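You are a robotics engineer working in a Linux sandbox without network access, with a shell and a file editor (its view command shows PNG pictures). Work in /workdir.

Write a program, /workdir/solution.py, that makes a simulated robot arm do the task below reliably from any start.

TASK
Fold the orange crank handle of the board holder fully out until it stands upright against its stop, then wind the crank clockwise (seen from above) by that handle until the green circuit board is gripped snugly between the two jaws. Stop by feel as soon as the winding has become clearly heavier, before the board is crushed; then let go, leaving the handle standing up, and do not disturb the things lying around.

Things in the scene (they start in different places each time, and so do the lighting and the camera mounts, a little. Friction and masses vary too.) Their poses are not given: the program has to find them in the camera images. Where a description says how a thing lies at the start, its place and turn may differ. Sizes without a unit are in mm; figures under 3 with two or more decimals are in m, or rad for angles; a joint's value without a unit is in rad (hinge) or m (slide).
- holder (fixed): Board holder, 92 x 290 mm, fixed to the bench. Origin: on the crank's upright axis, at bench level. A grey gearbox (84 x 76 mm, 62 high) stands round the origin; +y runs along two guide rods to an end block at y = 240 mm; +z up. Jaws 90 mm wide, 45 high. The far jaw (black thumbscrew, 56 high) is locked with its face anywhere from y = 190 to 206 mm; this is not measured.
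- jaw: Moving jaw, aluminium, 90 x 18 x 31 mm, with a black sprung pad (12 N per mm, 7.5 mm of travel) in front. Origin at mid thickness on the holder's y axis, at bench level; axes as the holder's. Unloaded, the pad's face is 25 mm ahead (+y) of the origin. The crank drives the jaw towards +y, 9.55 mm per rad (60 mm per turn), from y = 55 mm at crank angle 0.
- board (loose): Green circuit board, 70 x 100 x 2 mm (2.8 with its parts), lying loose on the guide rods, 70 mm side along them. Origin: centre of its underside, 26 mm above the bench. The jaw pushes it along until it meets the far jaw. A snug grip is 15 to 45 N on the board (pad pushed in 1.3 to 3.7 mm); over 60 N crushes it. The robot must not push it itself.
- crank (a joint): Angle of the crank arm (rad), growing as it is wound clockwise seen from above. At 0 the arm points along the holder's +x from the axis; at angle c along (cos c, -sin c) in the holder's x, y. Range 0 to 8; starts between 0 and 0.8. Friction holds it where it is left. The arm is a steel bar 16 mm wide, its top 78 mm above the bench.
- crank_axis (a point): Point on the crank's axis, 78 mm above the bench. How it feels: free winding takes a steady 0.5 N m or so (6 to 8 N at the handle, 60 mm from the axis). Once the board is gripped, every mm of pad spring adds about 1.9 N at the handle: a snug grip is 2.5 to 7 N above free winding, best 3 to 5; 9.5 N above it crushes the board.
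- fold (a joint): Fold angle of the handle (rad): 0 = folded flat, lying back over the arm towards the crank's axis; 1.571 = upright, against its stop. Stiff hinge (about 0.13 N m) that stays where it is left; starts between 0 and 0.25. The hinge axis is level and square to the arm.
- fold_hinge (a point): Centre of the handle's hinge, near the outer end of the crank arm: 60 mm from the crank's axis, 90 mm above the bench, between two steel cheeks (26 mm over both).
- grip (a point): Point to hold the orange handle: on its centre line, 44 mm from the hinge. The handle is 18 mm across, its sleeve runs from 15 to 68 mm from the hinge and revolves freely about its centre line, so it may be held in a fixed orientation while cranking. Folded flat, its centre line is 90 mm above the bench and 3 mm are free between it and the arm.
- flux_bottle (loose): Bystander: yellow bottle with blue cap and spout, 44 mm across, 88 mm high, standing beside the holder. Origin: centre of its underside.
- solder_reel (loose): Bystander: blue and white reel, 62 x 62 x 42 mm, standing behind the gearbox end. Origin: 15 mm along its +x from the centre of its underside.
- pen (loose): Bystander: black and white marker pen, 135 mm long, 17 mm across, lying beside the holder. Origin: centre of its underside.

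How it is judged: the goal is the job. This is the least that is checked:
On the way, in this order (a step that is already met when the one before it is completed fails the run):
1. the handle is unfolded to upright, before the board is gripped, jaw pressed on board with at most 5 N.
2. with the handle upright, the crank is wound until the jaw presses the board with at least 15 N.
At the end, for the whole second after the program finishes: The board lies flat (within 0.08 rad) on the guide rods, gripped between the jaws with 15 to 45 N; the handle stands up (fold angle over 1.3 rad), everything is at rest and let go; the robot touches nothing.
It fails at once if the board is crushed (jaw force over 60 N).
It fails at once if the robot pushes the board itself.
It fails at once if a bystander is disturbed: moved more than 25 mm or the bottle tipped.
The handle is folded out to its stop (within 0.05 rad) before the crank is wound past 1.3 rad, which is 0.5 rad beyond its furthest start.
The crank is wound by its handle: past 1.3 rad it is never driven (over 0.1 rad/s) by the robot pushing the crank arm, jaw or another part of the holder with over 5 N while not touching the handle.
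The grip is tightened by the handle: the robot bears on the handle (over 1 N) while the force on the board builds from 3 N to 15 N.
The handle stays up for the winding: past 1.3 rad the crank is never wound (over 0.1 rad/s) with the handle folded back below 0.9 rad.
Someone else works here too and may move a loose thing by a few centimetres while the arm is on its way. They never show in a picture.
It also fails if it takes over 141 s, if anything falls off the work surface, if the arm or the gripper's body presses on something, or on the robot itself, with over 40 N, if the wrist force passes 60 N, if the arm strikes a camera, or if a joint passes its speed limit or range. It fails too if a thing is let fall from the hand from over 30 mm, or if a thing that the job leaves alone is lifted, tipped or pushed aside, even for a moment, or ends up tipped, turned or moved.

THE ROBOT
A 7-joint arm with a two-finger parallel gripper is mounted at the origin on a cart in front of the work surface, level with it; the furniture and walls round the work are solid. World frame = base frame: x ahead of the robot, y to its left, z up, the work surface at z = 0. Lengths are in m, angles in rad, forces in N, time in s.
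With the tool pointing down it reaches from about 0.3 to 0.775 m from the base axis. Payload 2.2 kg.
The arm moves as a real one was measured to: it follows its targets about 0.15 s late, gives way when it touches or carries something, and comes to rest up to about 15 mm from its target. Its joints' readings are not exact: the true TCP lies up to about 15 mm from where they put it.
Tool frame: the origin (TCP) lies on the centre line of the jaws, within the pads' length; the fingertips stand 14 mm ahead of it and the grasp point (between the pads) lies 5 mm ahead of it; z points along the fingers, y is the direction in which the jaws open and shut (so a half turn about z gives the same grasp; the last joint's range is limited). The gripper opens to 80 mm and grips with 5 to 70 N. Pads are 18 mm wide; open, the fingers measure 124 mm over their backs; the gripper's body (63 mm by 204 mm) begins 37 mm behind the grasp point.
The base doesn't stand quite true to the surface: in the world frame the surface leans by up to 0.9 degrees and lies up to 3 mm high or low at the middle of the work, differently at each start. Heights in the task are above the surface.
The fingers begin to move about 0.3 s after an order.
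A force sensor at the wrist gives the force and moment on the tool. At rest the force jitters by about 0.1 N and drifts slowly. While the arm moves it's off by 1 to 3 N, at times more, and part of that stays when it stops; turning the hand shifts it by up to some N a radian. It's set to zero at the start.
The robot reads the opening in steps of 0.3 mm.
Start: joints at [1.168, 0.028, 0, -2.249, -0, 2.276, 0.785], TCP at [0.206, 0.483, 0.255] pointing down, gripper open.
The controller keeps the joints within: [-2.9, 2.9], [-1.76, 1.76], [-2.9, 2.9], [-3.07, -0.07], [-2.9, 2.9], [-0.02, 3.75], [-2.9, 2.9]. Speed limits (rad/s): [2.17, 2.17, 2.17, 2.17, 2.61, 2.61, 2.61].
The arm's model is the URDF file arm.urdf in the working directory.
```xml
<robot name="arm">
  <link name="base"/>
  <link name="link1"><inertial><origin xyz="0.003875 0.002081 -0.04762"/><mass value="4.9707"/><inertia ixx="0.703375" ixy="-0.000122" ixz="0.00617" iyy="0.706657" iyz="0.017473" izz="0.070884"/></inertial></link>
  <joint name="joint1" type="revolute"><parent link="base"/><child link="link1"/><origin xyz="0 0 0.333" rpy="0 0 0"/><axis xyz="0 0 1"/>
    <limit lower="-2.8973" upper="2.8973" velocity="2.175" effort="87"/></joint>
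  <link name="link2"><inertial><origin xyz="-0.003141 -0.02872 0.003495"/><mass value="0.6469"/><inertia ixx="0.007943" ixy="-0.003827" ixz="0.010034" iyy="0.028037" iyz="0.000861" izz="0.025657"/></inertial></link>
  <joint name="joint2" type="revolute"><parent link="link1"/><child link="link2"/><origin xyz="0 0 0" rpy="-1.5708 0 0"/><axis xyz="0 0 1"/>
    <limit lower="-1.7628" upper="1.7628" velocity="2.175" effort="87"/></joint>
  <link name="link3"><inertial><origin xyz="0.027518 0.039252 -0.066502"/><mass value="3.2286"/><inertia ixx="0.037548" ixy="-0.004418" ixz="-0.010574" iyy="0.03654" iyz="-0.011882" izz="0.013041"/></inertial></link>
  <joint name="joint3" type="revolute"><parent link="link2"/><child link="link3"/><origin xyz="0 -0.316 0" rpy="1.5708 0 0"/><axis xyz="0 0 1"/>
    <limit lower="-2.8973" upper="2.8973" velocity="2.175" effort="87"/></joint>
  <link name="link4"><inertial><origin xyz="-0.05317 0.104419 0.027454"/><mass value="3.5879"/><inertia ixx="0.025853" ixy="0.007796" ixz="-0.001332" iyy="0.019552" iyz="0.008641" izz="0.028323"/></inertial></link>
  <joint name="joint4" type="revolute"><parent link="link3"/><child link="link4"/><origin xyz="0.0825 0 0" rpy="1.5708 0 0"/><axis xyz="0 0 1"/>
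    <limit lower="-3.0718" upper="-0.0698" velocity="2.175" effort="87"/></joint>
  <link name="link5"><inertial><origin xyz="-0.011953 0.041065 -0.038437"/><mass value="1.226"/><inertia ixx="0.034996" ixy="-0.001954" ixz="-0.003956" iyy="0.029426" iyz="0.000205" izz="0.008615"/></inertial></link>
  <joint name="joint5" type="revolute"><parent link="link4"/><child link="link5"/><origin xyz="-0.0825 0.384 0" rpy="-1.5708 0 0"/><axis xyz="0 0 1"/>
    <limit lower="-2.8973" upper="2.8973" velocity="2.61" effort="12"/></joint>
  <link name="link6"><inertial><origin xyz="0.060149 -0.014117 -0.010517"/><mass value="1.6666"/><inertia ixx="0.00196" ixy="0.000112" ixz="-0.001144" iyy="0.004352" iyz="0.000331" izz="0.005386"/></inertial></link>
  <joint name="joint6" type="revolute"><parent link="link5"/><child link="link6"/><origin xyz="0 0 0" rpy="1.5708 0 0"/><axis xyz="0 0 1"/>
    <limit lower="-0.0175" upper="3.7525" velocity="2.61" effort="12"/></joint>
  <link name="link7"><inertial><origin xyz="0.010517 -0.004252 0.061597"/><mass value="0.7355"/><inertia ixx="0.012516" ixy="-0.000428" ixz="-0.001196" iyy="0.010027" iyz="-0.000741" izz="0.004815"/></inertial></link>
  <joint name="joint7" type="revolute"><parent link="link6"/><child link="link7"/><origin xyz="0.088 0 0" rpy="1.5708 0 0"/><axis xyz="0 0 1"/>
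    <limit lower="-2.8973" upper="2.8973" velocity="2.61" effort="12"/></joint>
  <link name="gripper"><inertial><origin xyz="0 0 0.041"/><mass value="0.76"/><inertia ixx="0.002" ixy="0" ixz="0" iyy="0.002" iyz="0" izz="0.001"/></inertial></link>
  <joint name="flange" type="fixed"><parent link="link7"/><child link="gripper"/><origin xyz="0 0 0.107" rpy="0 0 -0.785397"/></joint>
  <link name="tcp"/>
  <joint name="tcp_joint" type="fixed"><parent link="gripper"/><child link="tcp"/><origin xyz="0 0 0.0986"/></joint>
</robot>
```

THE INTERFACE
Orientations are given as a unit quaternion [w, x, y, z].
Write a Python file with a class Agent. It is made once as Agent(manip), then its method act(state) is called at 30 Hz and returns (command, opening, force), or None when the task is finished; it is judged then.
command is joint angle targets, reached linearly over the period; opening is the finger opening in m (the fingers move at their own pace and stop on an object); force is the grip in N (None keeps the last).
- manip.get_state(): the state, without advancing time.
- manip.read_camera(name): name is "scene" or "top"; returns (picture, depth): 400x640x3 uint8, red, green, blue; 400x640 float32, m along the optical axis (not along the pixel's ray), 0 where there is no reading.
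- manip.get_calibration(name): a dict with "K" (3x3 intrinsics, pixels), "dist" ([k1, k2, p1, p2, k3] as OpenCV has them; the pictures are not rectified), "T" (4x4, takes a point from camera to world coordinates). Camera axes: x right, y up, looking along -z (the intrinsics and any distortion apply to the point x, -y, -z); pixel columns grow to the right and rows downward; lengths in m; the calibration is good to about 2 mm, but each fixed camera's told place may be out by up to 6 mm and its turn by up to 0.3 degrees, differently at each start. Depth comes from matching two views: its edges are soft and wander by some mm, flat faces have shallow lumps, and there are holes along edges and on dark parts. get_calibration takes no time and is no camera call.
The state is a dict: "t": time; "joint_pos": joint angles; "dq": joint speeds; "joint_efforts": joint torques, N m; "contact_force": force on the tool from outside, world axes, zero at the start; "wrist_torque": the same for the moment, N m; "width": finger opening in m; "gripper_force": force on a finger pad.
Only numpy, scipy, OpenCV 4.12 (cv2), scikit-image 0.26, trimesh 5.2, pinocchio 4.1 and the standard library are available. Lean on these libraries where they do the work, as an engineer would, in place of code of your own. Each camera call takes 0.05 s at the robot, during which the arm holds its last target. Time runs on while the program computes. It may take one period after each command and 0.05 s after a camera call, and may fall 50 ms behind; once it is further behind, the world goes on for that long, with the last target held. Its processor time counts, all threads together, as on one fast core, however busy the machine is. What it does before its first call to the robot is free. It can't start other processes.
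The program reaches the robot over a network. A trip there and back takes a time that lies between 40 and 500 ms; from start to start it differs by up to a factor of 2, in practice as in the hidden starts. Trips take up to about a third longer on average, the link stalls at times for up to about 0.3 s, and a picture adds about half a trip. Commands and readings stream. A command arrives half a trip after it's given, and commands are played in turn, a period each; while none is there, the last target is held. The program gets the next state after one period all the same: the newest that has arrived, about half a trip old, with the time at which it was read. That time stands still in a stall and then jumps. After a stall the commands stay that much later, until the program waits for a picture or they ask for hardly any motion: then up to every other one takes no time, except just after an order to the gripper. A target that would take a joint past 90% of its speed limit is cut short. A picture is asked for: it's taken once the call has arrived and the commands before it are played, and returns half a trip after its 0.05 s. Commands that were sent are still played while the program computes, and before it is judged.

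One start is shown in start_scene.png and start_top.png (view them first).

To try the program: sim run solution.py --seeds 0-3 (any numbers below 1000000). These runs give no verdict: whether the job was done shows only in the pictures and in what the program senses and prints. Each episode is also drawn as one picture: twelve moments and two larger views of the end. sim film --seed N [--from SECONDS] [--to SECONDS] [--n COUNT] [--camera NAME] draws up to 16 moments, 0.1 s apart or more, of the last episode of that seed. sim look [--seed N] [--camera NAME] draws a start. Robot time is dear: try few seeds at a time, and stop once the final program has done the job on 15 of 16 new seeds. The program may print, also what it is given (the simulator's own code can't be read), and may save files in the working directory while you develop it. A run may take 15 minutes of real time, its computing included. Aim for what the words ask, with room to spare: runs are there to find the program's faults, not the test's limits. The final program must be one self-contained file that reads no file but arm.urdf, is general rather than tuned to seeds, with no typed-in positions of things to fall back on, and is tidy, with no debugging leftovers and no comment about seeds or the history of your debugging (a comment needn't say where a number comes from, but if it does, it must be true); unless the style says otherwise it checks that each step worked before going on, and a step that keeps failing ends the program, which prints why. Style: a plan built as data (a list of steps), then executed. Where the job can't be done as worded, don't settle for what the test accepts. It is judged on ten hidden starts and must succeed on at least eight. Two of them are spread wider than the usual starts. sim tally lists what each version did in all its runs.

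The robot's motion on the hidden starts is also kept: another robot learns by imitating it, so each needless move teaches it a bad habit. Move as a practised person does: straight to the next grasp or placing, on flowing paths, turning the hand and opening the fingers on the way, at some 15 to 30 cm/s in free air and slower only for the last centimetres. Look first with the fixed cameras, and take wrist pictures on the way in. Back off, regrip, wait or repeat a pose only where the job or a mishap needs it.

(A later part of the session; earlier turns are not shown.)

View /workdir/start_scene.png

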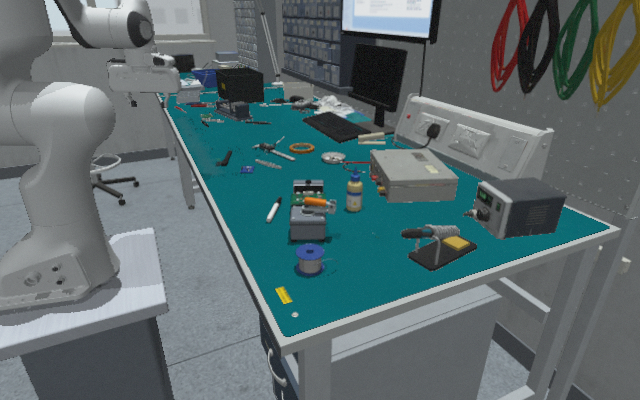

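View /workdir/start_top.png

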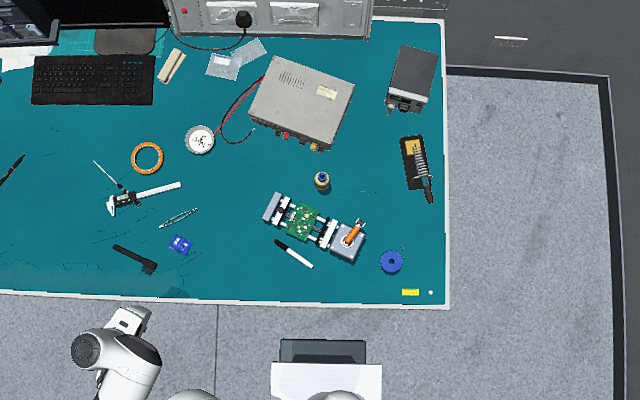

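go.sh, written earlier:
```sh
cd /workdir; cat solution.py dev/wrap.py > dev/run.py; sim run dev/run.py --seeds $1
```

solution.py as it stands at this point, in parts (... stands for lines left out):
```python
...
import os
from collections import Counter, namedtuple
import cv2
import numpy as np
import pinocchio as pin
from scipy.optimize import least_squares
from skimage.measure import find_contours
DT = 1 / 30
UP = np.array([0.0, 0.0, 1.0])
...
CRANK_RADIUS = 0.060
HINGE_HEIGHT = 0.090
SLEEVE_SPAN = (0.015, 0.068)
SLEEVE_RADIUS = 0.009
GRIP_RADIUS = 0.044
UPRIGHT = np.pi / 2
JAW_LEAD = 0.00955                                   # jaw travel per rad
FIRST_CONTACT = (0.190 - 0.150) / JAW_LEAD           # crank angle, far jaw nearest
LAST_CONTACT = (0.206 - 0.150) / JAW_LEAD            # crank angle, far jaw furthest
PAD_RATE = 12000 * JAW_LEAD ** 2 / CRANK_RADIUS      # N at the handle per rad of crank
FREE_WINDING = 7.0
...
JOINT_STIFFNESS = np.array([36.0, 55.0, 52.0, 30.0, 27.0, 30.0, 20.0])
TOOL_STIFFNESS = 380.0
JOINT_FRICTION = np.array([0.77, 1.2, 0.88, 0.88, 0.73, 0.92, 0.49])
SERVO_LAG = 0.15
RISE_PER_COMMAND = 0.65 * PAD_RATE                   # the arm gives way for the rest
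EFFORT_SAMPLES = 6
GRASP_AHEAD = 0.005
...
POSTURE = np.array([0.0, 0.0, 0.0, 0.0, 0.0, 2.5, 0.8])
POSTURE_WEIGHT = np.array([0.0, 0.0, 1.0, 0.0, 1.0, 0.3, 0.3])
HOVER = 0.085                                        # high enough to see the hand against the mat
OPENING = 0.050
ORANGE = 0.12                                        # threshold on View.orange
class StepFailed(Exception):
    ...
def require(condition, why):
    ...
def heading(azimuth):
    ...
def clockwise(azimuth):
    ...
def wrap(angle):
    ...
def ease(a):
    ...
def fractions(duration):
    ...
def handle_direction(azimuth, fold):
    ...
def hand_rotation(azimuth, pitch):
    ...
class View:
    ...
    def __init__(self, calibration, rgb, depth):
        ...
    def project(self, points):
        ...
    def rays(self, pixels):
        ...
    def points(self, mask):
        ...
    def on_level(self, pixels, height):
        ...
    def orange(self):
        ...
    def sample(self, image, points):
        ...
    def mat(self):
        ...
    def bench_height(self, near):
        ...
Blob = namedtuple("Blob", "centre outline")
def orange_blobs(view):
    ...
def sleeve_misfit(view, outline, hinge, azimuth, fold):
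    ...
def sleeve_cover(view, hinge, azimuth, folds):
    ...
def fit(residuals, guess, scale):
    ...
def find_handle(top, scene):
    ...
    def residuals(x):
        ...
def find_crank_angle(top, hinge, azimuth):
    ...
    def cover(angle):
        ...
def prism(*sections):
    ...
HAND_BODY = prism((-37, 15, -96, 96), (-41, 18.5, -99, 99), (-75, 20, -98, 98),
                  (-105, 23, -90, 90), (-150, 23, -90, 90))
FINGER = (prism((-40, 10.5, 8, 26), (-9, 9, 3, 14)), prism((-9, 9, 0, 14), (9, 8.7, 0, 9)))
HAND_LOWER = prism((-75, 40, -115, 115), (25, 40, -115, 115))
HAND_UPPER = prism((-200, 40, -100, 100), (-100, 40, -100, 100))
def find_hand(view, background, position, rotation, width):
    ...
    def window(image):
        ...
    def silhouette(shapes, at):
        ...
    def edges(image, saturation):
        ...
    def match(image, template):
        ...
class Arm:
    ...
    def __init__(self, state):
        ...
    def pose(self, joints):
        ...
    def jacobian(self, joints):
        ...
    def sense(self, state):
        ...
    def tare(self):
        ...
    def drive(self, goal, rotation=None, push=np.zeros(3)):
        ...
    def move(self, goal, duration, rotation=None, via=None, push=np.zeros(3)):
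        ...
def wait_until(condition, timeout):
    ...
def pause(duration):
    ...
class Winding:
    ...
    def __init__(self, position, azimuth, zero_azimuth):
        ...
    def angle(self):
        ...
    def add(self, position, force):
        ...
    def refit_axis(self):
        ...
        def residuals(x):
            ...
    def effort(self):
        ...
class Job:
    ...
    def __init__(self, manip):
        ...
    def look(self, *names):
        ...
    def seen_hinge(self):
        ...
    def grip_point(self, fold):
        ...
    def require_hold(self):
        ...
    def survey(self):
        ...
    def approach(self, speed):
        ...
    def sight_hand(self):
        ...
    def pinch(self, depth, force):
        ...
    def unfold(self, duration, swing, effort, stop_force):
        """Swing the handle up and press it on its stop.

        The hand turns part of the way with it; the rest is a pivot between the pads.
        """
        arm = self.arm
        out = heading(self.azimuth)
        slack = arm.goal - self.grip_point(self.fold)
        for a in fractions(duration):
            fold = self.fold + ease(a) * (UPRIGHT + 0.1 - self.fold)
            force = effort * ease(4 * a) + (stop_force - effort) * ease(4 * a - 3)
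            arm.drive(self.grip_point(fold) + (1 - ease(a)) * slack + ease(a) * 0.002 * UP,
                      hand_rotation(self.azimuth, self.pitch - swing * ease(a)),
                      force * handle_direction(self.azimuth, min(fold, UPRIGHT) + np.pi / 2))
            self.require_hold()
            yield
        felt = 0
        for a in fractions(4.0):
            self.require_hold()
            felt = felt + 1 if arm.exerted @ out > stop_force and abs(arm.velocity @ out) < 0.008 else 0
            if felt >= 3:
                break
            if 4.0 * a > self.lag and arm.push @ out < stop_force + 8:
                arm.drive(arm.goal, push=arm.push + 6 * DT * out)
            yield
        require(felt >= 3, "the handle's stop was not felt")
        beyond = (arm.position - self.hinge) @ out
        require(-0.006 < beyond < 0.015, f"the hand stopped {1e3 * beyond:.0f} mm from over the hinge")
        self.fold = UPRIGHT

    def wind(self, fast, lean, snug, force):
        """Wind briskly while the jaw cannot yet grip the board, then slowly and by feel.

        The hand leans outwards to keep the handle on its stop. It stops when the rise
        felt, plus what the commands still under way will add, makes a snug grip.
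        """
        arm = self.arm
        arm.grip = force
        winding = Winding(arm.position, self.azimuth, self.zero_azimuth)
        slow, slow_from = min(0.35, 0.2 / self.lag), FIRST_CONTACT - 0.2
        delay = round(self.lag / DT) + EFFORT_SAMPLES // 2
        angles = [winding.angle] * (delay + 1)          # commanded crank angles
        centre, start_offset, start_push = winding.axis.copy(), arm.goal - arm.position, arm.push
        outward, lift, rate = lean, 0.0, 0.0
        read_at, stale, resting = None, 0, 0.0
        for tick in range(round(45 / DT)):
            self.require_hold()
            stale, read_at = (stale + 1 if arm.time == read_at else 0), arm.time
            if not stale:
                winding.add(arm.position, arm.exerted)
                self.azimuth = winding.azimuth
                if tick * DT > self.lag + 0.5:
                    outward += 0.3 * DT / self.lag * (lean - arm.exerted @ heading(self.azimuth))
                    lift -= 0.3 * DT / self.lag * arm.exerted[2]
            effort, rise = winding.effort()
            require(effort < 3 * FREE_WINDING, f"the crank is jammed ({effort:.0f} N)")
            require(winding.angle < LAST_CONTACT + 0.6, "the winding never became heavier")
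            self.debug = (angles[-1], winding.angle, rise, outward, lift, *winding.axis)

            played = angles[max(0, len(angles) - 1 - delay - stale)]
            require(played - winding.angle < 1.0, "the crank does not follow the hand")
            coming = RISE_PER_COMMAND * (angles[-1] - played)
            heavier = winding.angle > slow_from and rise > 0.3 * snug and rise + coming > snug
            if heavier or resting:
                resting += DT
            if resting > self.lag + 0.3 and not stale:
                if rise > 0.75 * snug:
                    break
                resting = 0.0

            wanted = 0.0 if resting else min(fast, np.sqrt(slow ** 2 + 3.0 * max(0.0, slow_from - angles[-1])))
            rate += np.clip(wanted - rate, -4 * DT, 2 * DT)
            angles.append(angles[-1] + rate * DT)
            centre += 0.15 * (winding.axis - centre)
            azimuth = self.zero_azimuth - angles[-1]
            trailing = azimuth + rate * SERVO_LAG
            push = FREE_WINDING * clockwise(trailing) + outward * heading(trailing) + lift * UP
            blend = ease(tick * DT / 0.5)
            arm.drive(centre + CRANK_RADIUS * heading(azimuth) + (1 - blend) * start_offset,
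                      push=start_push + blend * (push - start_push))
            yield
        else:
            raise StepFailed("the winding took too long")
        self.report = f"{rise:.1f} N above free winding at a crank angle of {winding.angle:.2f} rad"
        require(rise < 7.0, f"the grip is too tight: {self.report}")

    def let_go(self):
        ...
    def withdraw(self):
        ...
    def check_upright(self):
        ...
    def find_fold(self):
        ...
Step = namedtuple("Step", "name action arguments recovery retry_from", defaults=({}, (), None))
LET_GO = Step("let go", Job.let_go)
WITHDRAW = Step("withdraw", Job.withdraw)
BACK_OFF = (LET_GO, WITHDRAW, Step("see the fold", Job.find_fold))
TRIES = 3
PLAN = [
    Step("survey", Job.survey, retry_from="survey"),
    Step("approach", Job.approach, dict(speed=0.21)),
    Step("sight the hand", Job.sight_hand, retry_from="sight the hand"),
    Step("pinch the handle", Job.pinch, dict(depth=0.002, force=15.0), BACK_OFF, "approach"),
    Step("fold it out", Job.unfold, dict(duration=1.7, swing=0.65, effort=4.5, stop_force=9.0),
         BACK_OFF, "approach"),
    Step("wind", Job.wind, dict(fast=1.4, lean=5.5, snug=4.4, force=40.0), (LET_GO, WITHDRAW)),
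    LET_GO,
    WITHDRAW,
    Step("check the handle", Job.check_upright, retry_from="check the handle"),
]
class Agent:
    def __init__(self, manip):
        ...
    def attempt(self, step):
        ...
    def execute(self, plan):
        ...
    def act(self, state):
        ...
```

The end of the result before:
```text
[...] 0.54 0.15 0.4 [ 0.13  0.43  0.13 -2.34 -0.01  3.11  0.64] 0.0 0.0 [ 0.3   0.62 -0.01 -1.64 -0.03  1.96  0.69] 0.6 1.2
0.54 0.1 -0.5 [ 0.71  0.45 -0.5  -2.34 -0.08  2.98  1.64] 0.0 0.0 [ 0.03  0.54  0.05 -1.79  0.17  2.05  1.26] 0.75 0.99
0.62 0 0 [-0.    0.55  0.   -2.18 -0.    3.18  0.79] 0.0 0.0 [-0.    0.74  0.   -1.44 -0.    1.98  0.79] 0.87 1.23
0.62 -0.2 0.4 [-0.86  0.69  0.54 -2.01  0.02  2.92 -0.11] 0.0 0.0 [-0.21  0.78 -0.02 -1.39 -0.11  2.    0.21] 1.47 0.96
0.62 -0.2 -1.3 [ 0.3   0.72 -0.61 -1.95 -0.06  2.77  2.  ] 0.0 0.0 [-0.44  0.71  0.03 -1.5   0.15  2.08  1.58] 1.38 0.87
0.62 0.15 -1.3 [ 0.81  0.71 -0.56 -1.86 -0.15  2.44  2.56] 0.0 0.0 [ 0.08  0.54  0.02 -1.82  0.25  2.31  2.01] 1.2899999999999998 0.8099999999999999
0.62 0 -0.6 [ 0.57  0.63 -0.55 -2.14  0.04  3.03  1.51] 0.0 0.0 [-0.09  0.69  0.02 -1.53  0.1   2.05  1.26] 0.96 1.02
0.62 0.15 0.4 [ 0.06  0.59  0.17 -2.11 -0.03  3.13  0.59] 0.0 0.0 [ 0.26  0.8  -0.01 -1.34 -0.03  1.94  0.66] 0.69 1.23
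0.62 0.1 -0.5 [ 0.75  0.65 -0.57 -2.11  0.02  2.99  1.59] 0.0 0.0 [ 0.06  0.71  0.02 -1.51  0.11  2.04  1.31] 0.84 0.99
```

```bash
cd /workdir; bash dev/go.sh 2-4; python dev/an.py 3;  python -c "
import cv2;a=cv2.imread('dev/o.png');cv2.imwrite('dev/o.png',cv2.resize(a,None,fx=.74,fy=1,interpolation=cv2.INTER_AREA))"
```

View /workdir/dev/o.png

```text
seed 2: ran (26.53 s, 0.2 s of it while the program computed)
  peaks (forces smoothed over 0.04 s; joint_speed as a share of its limit): {'wrist_N': 16.91, 'joint_speed': 0.44}
  printed:
    Done: 4.1 N above free winding at a crank angle of 6.02 rad; the handle stands upright.
    /workdir/dev/logs/007_1585.pkl
seed 3: ran (21.26 s, 0.18 s of it while the program computed)
  peaks (forces smoothed over 0.04 s; joint_speed as a share of its limit): {'wrist_N': 18.57, 'joint_speed': 0.45}
  printed:
    Done: 4.1 N above free winding at a crank angle of 5.03 rad; the handle stands upright.
    /workdir/dev/logs/005_1587.pkl
seed 4: ran (24.14 s, 0.23 s of it while the program computed)
  peaks (forces smoothed over 0.04 s; joint_speed as a share of its limit): {'wrist_N': 15.76, 'joint_speed': 0.49}
  printed:
    Done: 4.1 N above free winding at a crank angle of 5.65 rad; the handle stands upright.
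    /workdir/dev/logs/006_1586.pkl
seed 2 drawn, picture: /workdir/pics/film_18_2.png
seed 3 drawn, picture: /workdir/pics/film_18_3.png
seed 4 drawn, picture: /workdir/pics/film_18_4.png
3 run
dev/logs/005_1587.pkl lag 0.55085 [('survey', 0.0), ('approach', 1.1), ('sight the ', 4.5), ('pinch the ', 5.2), ('fold it ou', 7.5), ('wind', 9.5), ('let go', 16.9), ('withdraw', 18.1), ('check the ', 19.0)] 19.6167
  pinch miss [ 1.11  1.45 -1.42] stop [-3.82  4.4  44.87] axis move [-0.26 -0.55  0.  ] minradial -0.3 r 60.3 61.6 contact 4.77 N by travel 29.6 N by rise 25.5 free 8.8
dev/logs/006_1586.pkl lag 0.6549999999999999 [('survey', 0.0), ('approach', 1.3), ('sight the ', 4.7), ('pinch the ', 5.6), ('fold it ou', 8.0), ('wind', 10.0), ('let go', 19.5), ('withdraw', 20.8), ('check the ', 21.7)] 22.4167
  pinch miss [-1.44  1.63 -0.46] stop [ 5.2   3.45 46.76] axis move [-1.16  0.42  0.  ] minradial 2.8 r 60.1 62.0 contact 5.39 N by travel 30.3 N by rise 25.5 free 8.3
dev/logs/007_1585.pkl lag 0.70085 [('survey', 0.0), ('approach', 1.4), ('sight the ', 4.9), ('pinch the ', 5.8), ('fold it ou', 8.2), ('wind', 10.3), ('let go', 21.7), ('withdraw', 23.1), ('check the ', 24.0)] 24.7667
  pinch miss [ 0.53  0.77 -1.47] stop [ 0.16  6.21 45.48] axis move [-1.14 -0.75  0.  ] minradial 1.7 r 59.9 61.8 contact 5.74 N by travel 31.4 N by rise 25.8 free 8.3
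```

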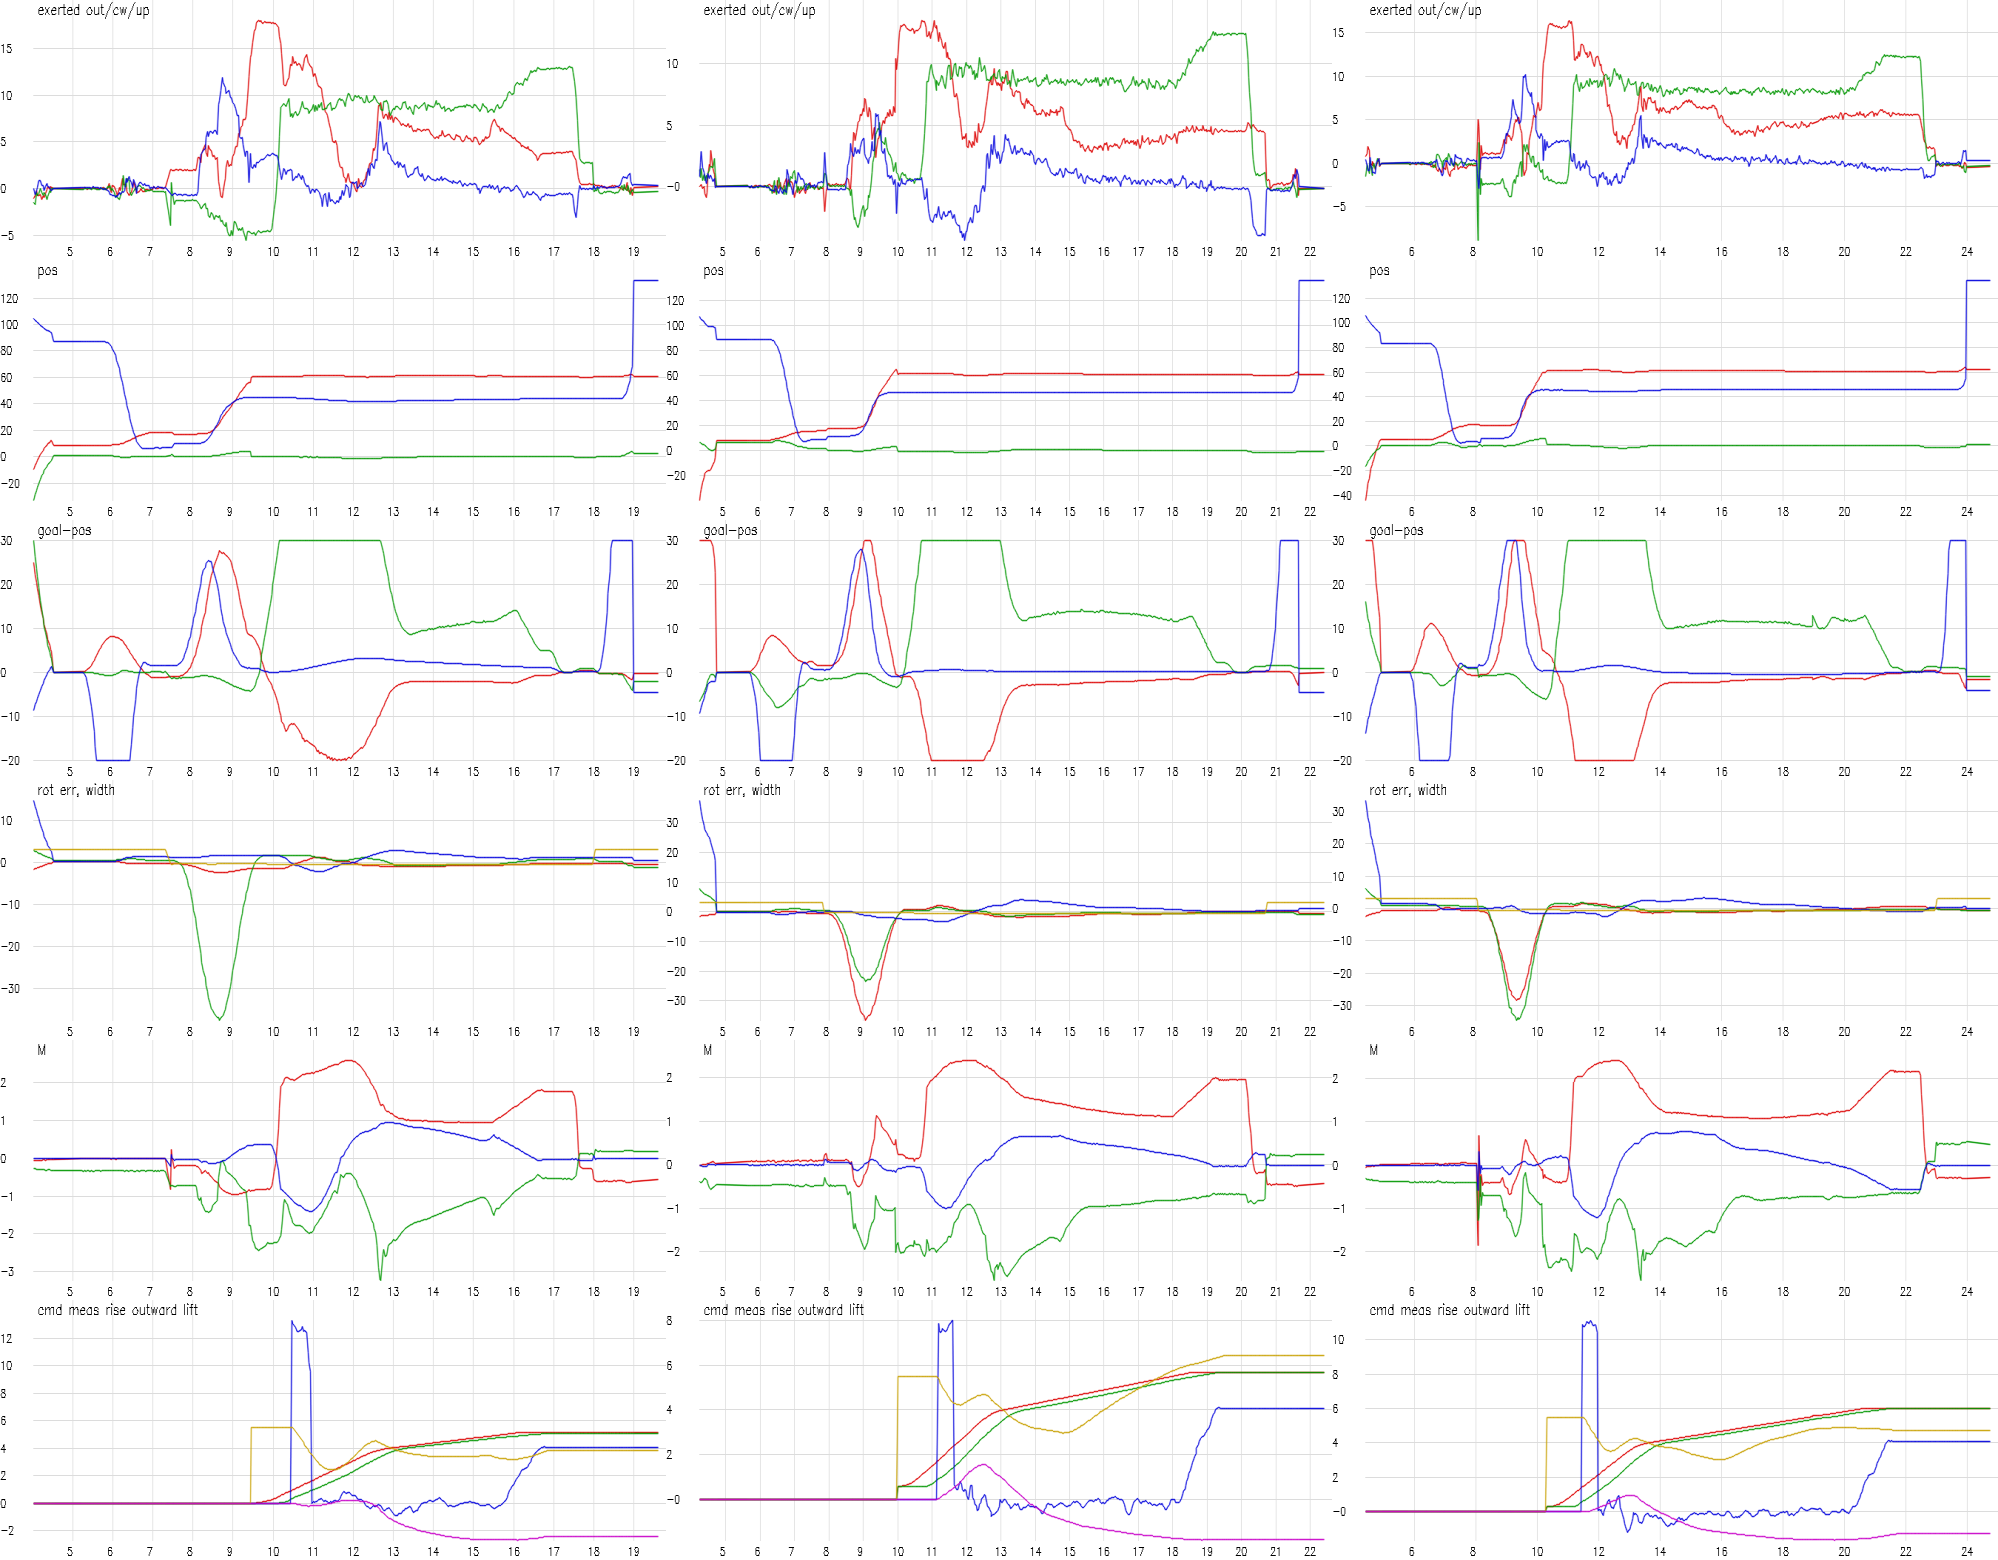

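```bash
cd /workdir; python - <<'E'
s=open('solution.py').read()
s=s.replace("-0.006 < beyond < 0.015","-0.010 < beyond < 0.014")
s=s.replace("(stop_force - effort) * ease(4 * a - 3)","0.6 * (stop_force - effort) * ease(4 * a - 3)")
s=s.replace("min(0.35, 0.2 / self.lag)","min(0.42, 0.23 / self.lag)")
s=s.replace("        slack = arm.goal - self.grip_point(self.fold)\n","        slack = arm.goal - self.grip_point(self.fold)\n        swing = min(swing, UPRIGHT - self.fold)\n")
open('solution.py','w').write(s)
E
bash dev/go.sh 8-11 | grep -v drawn; python dev/an.py 4
cat solution.py dev/wrap.py > dev/run.py; cat >> dev/run.py <<'E'
_n={'p':0,'u':0}
def bad_pinch(j,**k):
    _n['p']+=1
    if _n['p']==1: j.hinge=j.hinge+.025*UP
    yield from Job.pinch(j,**k)
def bad_unfold(j,**k):
    _n['u']+=1; print('fold',j.fold)
    for i,_ in enumerate(Job.unfold(j,**k)):
        if _n['u']==1 and i==14: j.arm.opening=.035
        if _n['u']==1 and i==27: yield from pause(1.0)
        yield
PLAN[3]=PLAN[3]._replace(action=bad_pinch); PLAN[4]=PLAN[4]._replace(action=bad_unfold)
E
sim run dev/run.py --seeds 5-5
```

View /workdir/dev/o2.png

```text
seed 8: ran (4.58 s, 0.33 s of it while the program computed)
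  peaks (forces smoothed over 0.04 s; joint_speed as a share of its limit): {'wrist_N': 0.06, 'joint_speed': 0.0}
  printed:
    'survey' failed: the orange thing does not fit the handle (1.0 px)
    'survey' failed: the orange thing does not fit the handle (1.0 px)
    'survey' failed: the orange thing does not fit the handle (1.0 px)
    Giving up at 'survey'.
    /workdir/dev/logs/008_1671.pkl
seed 9: ran (22.66 s, 0.27 s of it while the program computed)
  peaks (forces smoothed over 0.04 s; joint_speed as a share of its limit): {'wrist_N': 17.03, 'joint_speed': 0.47}
  printed:
    Done: 4.2 N above free winding at a crank angle of 6.22 rad; the handle stands upright.
    /workdir/dev/logs/011_1676.pkl
seed 10: ran (20.69 s, 0.35 s of it while the program computed)
  peaks (forces smoothed over 0.04 s; joint_speed as a share of its limit): {'wrist_N': 15.85, 'joint_speed': 0.45}
  printed:
    Done: 4.0 N above free winding at a crank angle of 5.05 rad; the handle stands upright.
    /workdir/dev/logs/009_1675.pkl
seed 11: ran (21.07 s, 0.32 s of it while the program computed)
  peaks (forces smoothed over 0.04 s; joint_speed as a share of its limit): {'wrist_N': 15.08, 'joint_speed': 0.49}
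  printed:
    Done: 4.1 N above free winding at a crank angle of 5.51 rad; the handle stands upright.
    /workdir/dev/logs/010_1678.pkl
4 run
dev/logs/008_1671.pkl lag 0.6675 [('survey', 0.0)] 0.0
seed 5: ran (36.83 s, 0.47 s of it while the program computed)
  peaks (forces smoothed over 0.04 s; joint_speed as a share of its limit): {'wrist_N': 16.85, 'joint_speed': 0.59}
  printed:
    'pinch the handle' failed: the handle is not between the fingers (opening 10 mm)
    fold 0.04027682889217683
    'fold it out' failed: the handle is not between the fingers (opening 35 mm)
    fold 0.483321946706122
    Done: 4.1 N above free winding at a crank angle of 6.03 rad; the handle stands upright.
    /workdir/dev/logs/012_1742.pkl
seed 5 drawn, picture: /workdir/pics/film_23_5.png
1 run
Traceback (most recent call last):
  File "/workdir/dev/an.py", line 9, in <module>
    L=L[next(i for i,l in enumerate(L) if l['step'].startswith('sight'))-15:]
        ~~~~^^^^^^^^^^^^^^^^^^^^^^^^^^^^^^^^^^^^^^^^^^^^^^^^^^^^^^^^^^^^
StopIteration
```

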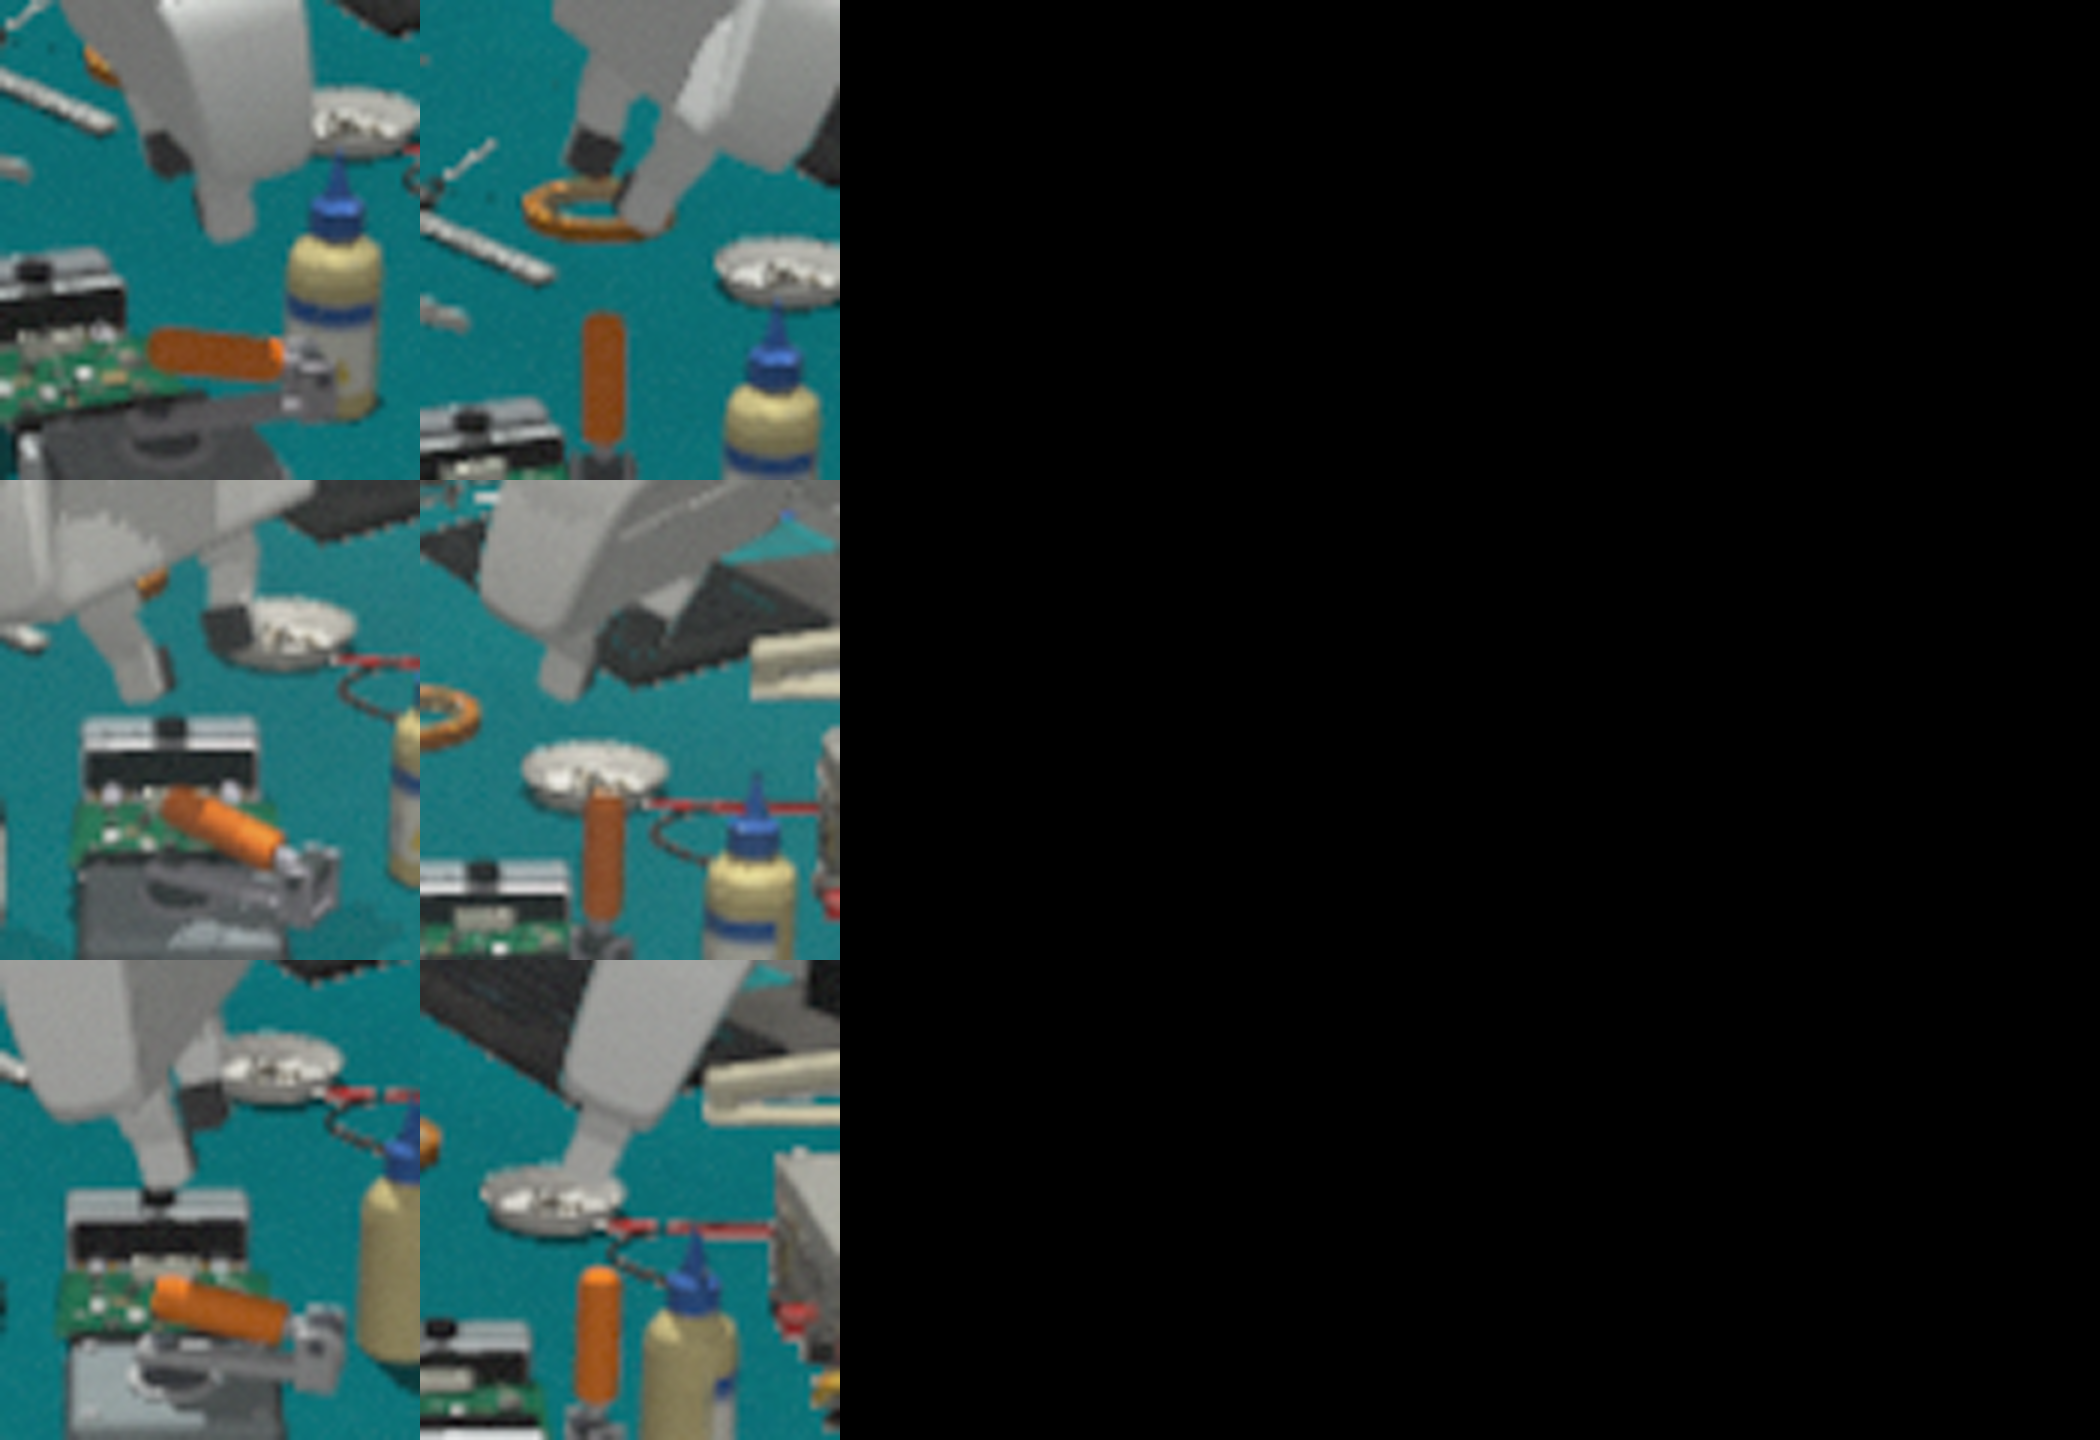

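```bash
cd /workdir; python dev/an.py x 9 10 11 12; cat > dev/t5.py <<'E'
import sys,glob,pickle; sys.path.insert(0,'.')
from solution import *
L,p=pickle.load(open(sorted(glob.glob('dev/logs/*'))[int(sys.argv[1])],'rb')); ims=[]
for v in (View(*p[0][1:4]),View(*p[1][1:4])):
  for b in orange_blobs(v):
    print(b.centre,len(b.outline)); u,w=b.outline.mean(0).astype(int); sl=np.s_[w-25:w+25,u-25:u+25]
    im=cv2.resize(v.rgb[sl][...,::-1],None,fx=10,fy=10,interpolation=0); cv2.polylines(im,[((b.outline-[u-25,w-25]+.5)*10).astype(np.int32)],False,(255,0,255))
    ims+=[im,cv2.resize(cv2.applyColorMap((v.orange()[sl]*700).clip(0,255).astype(np.uint8),cv2.COLORMAP_TURBO),None,fx=10,fy=10,interpolation=0)]
    print(v.rgb[w-7:w+8,u].tolist())
cv2.imwrite('dev/o2.png',np.hstack(ims))
E
python dev/t5.py 8
```

View /workdir/dev/o2.png

```text
dev/logs/009_1675.pkl lag 0.505 [('survey', 0.0), ('approach', 1.2), ('sight the ', 4.9), ('pinch the ', 5.5), ('fold it ou', 7.7), ('wind', 9.7), ('let go', 16.4), ('withdraw', 17.6), ('check the ', 18.5)] 19.0833
  pinch miss [ 0.96 -1.32 -1.  ] stop [ 2.17  5.15 45.36] axis move [-0.53 -0.27  0.  ] minradial 0.5 r 60.3 61.8 contact 4.8 N by travel 28.7 N by rise 25.0 free 8.7
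dev/logs/010_1678.pkl lag 0.52585 [('survey', 0.0), ('approach', 1.1), ('sight the ', 4.7), ('pinch the ', 5.3), ('fold it ou', 7.5), ('wind', 9.4), ('let go', 16.8), ('withdraw', 18.0), ('check the ', 18.9)] 19.45
  pinch miss [-1.37  6.52 -2.5 ] stop [ 4.51  1.11 50.09] axis move [-1.57  3.43  0.  ] minradial 2.5 r 60.4 61.9 contact 5.25 N by travel 30.3 N by rise 25.8 free 8.2
dev/logs/011_1676.pkl lag 0.4425 [('survey', 0.0), ('approach', 1.0), ('sight the ', 4.6), ('pinch the ', 5.2), ('fold it ou', 7.4), ('wind', 9.3), ('let go', 18.6), ('withdraw', 19.7), ('check the ', 20.6)] 21.0917
  pinch miss [ 0.99  1.27 -1.59] stop [-3.04  5.36 45.19] axis move [-0.74 -0.58  0.  ] minradial -3.6 r 59.7 61.9 contact 5.94 N by travel 32.3 N by rise 26.4 free 8.5
dev/logs/012_1742.pkl lag 0.58415 [('survey', 0.0), ('approach', 1.2), ('sight the ', 4.4), ('pinch the ', 5.2), ('let go', 7.4), ('withdraw', 8.8), ('see the fo', 9.7), ('approach', 10.3), ('sight the ', 10.8), ('pinch the ', 11.6), ('fold it ou', 13.8), ('let go', 15.7), ('withdraw', 16.1), ('see the fo', 17.0), ('approach', 17.7), ('sight the ', 18.3), ('pinch the ', 19.0), ('fold it ou', 21.3), ('wind', 23.3), ('let go', 32.4), ('withdraw', 33.6), ('check the ', 34.5)] 35.1667
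  pinch miss [-3.79 -2.58 -1.8 ] stop [ 5.93  4.51 40.16] axis move [-1.1   0.14  0.  ] minradial 1.3 r 60.2 62.1 contact 5.77 N by travel 29.6 N by rise 25.7 free 7.8
[0.5417096  0.05178681 0.08937622] 99
[[206, 204, 206], [204, 212, 216], [177, 182, 186], [173, 117, 103], [236, 120, 41], [253, 141, 40], [249, 169, 56], [247, 187, 67], [246, 202, 75], [247, 189, 71], [249, 164, 56], [252, 142, 46], [252, 113, 37], [200, 88, 43], [41, 38, 35]]
[0.55034435 0.0554204  0.08776314] 61
[[153, 150, 141], [159, 154, 142], [157, 154, 139], [157, 154, 139], [189, 151, 121], [231, 160, 80], [233, 152, 58], [230, 131, 52], [229, 125, 50], [196, 106, 48], [162, 90, 47], [140, 102, 82], [115, 110, 103], [98, 100, 98], [124, 126, 126]]
```

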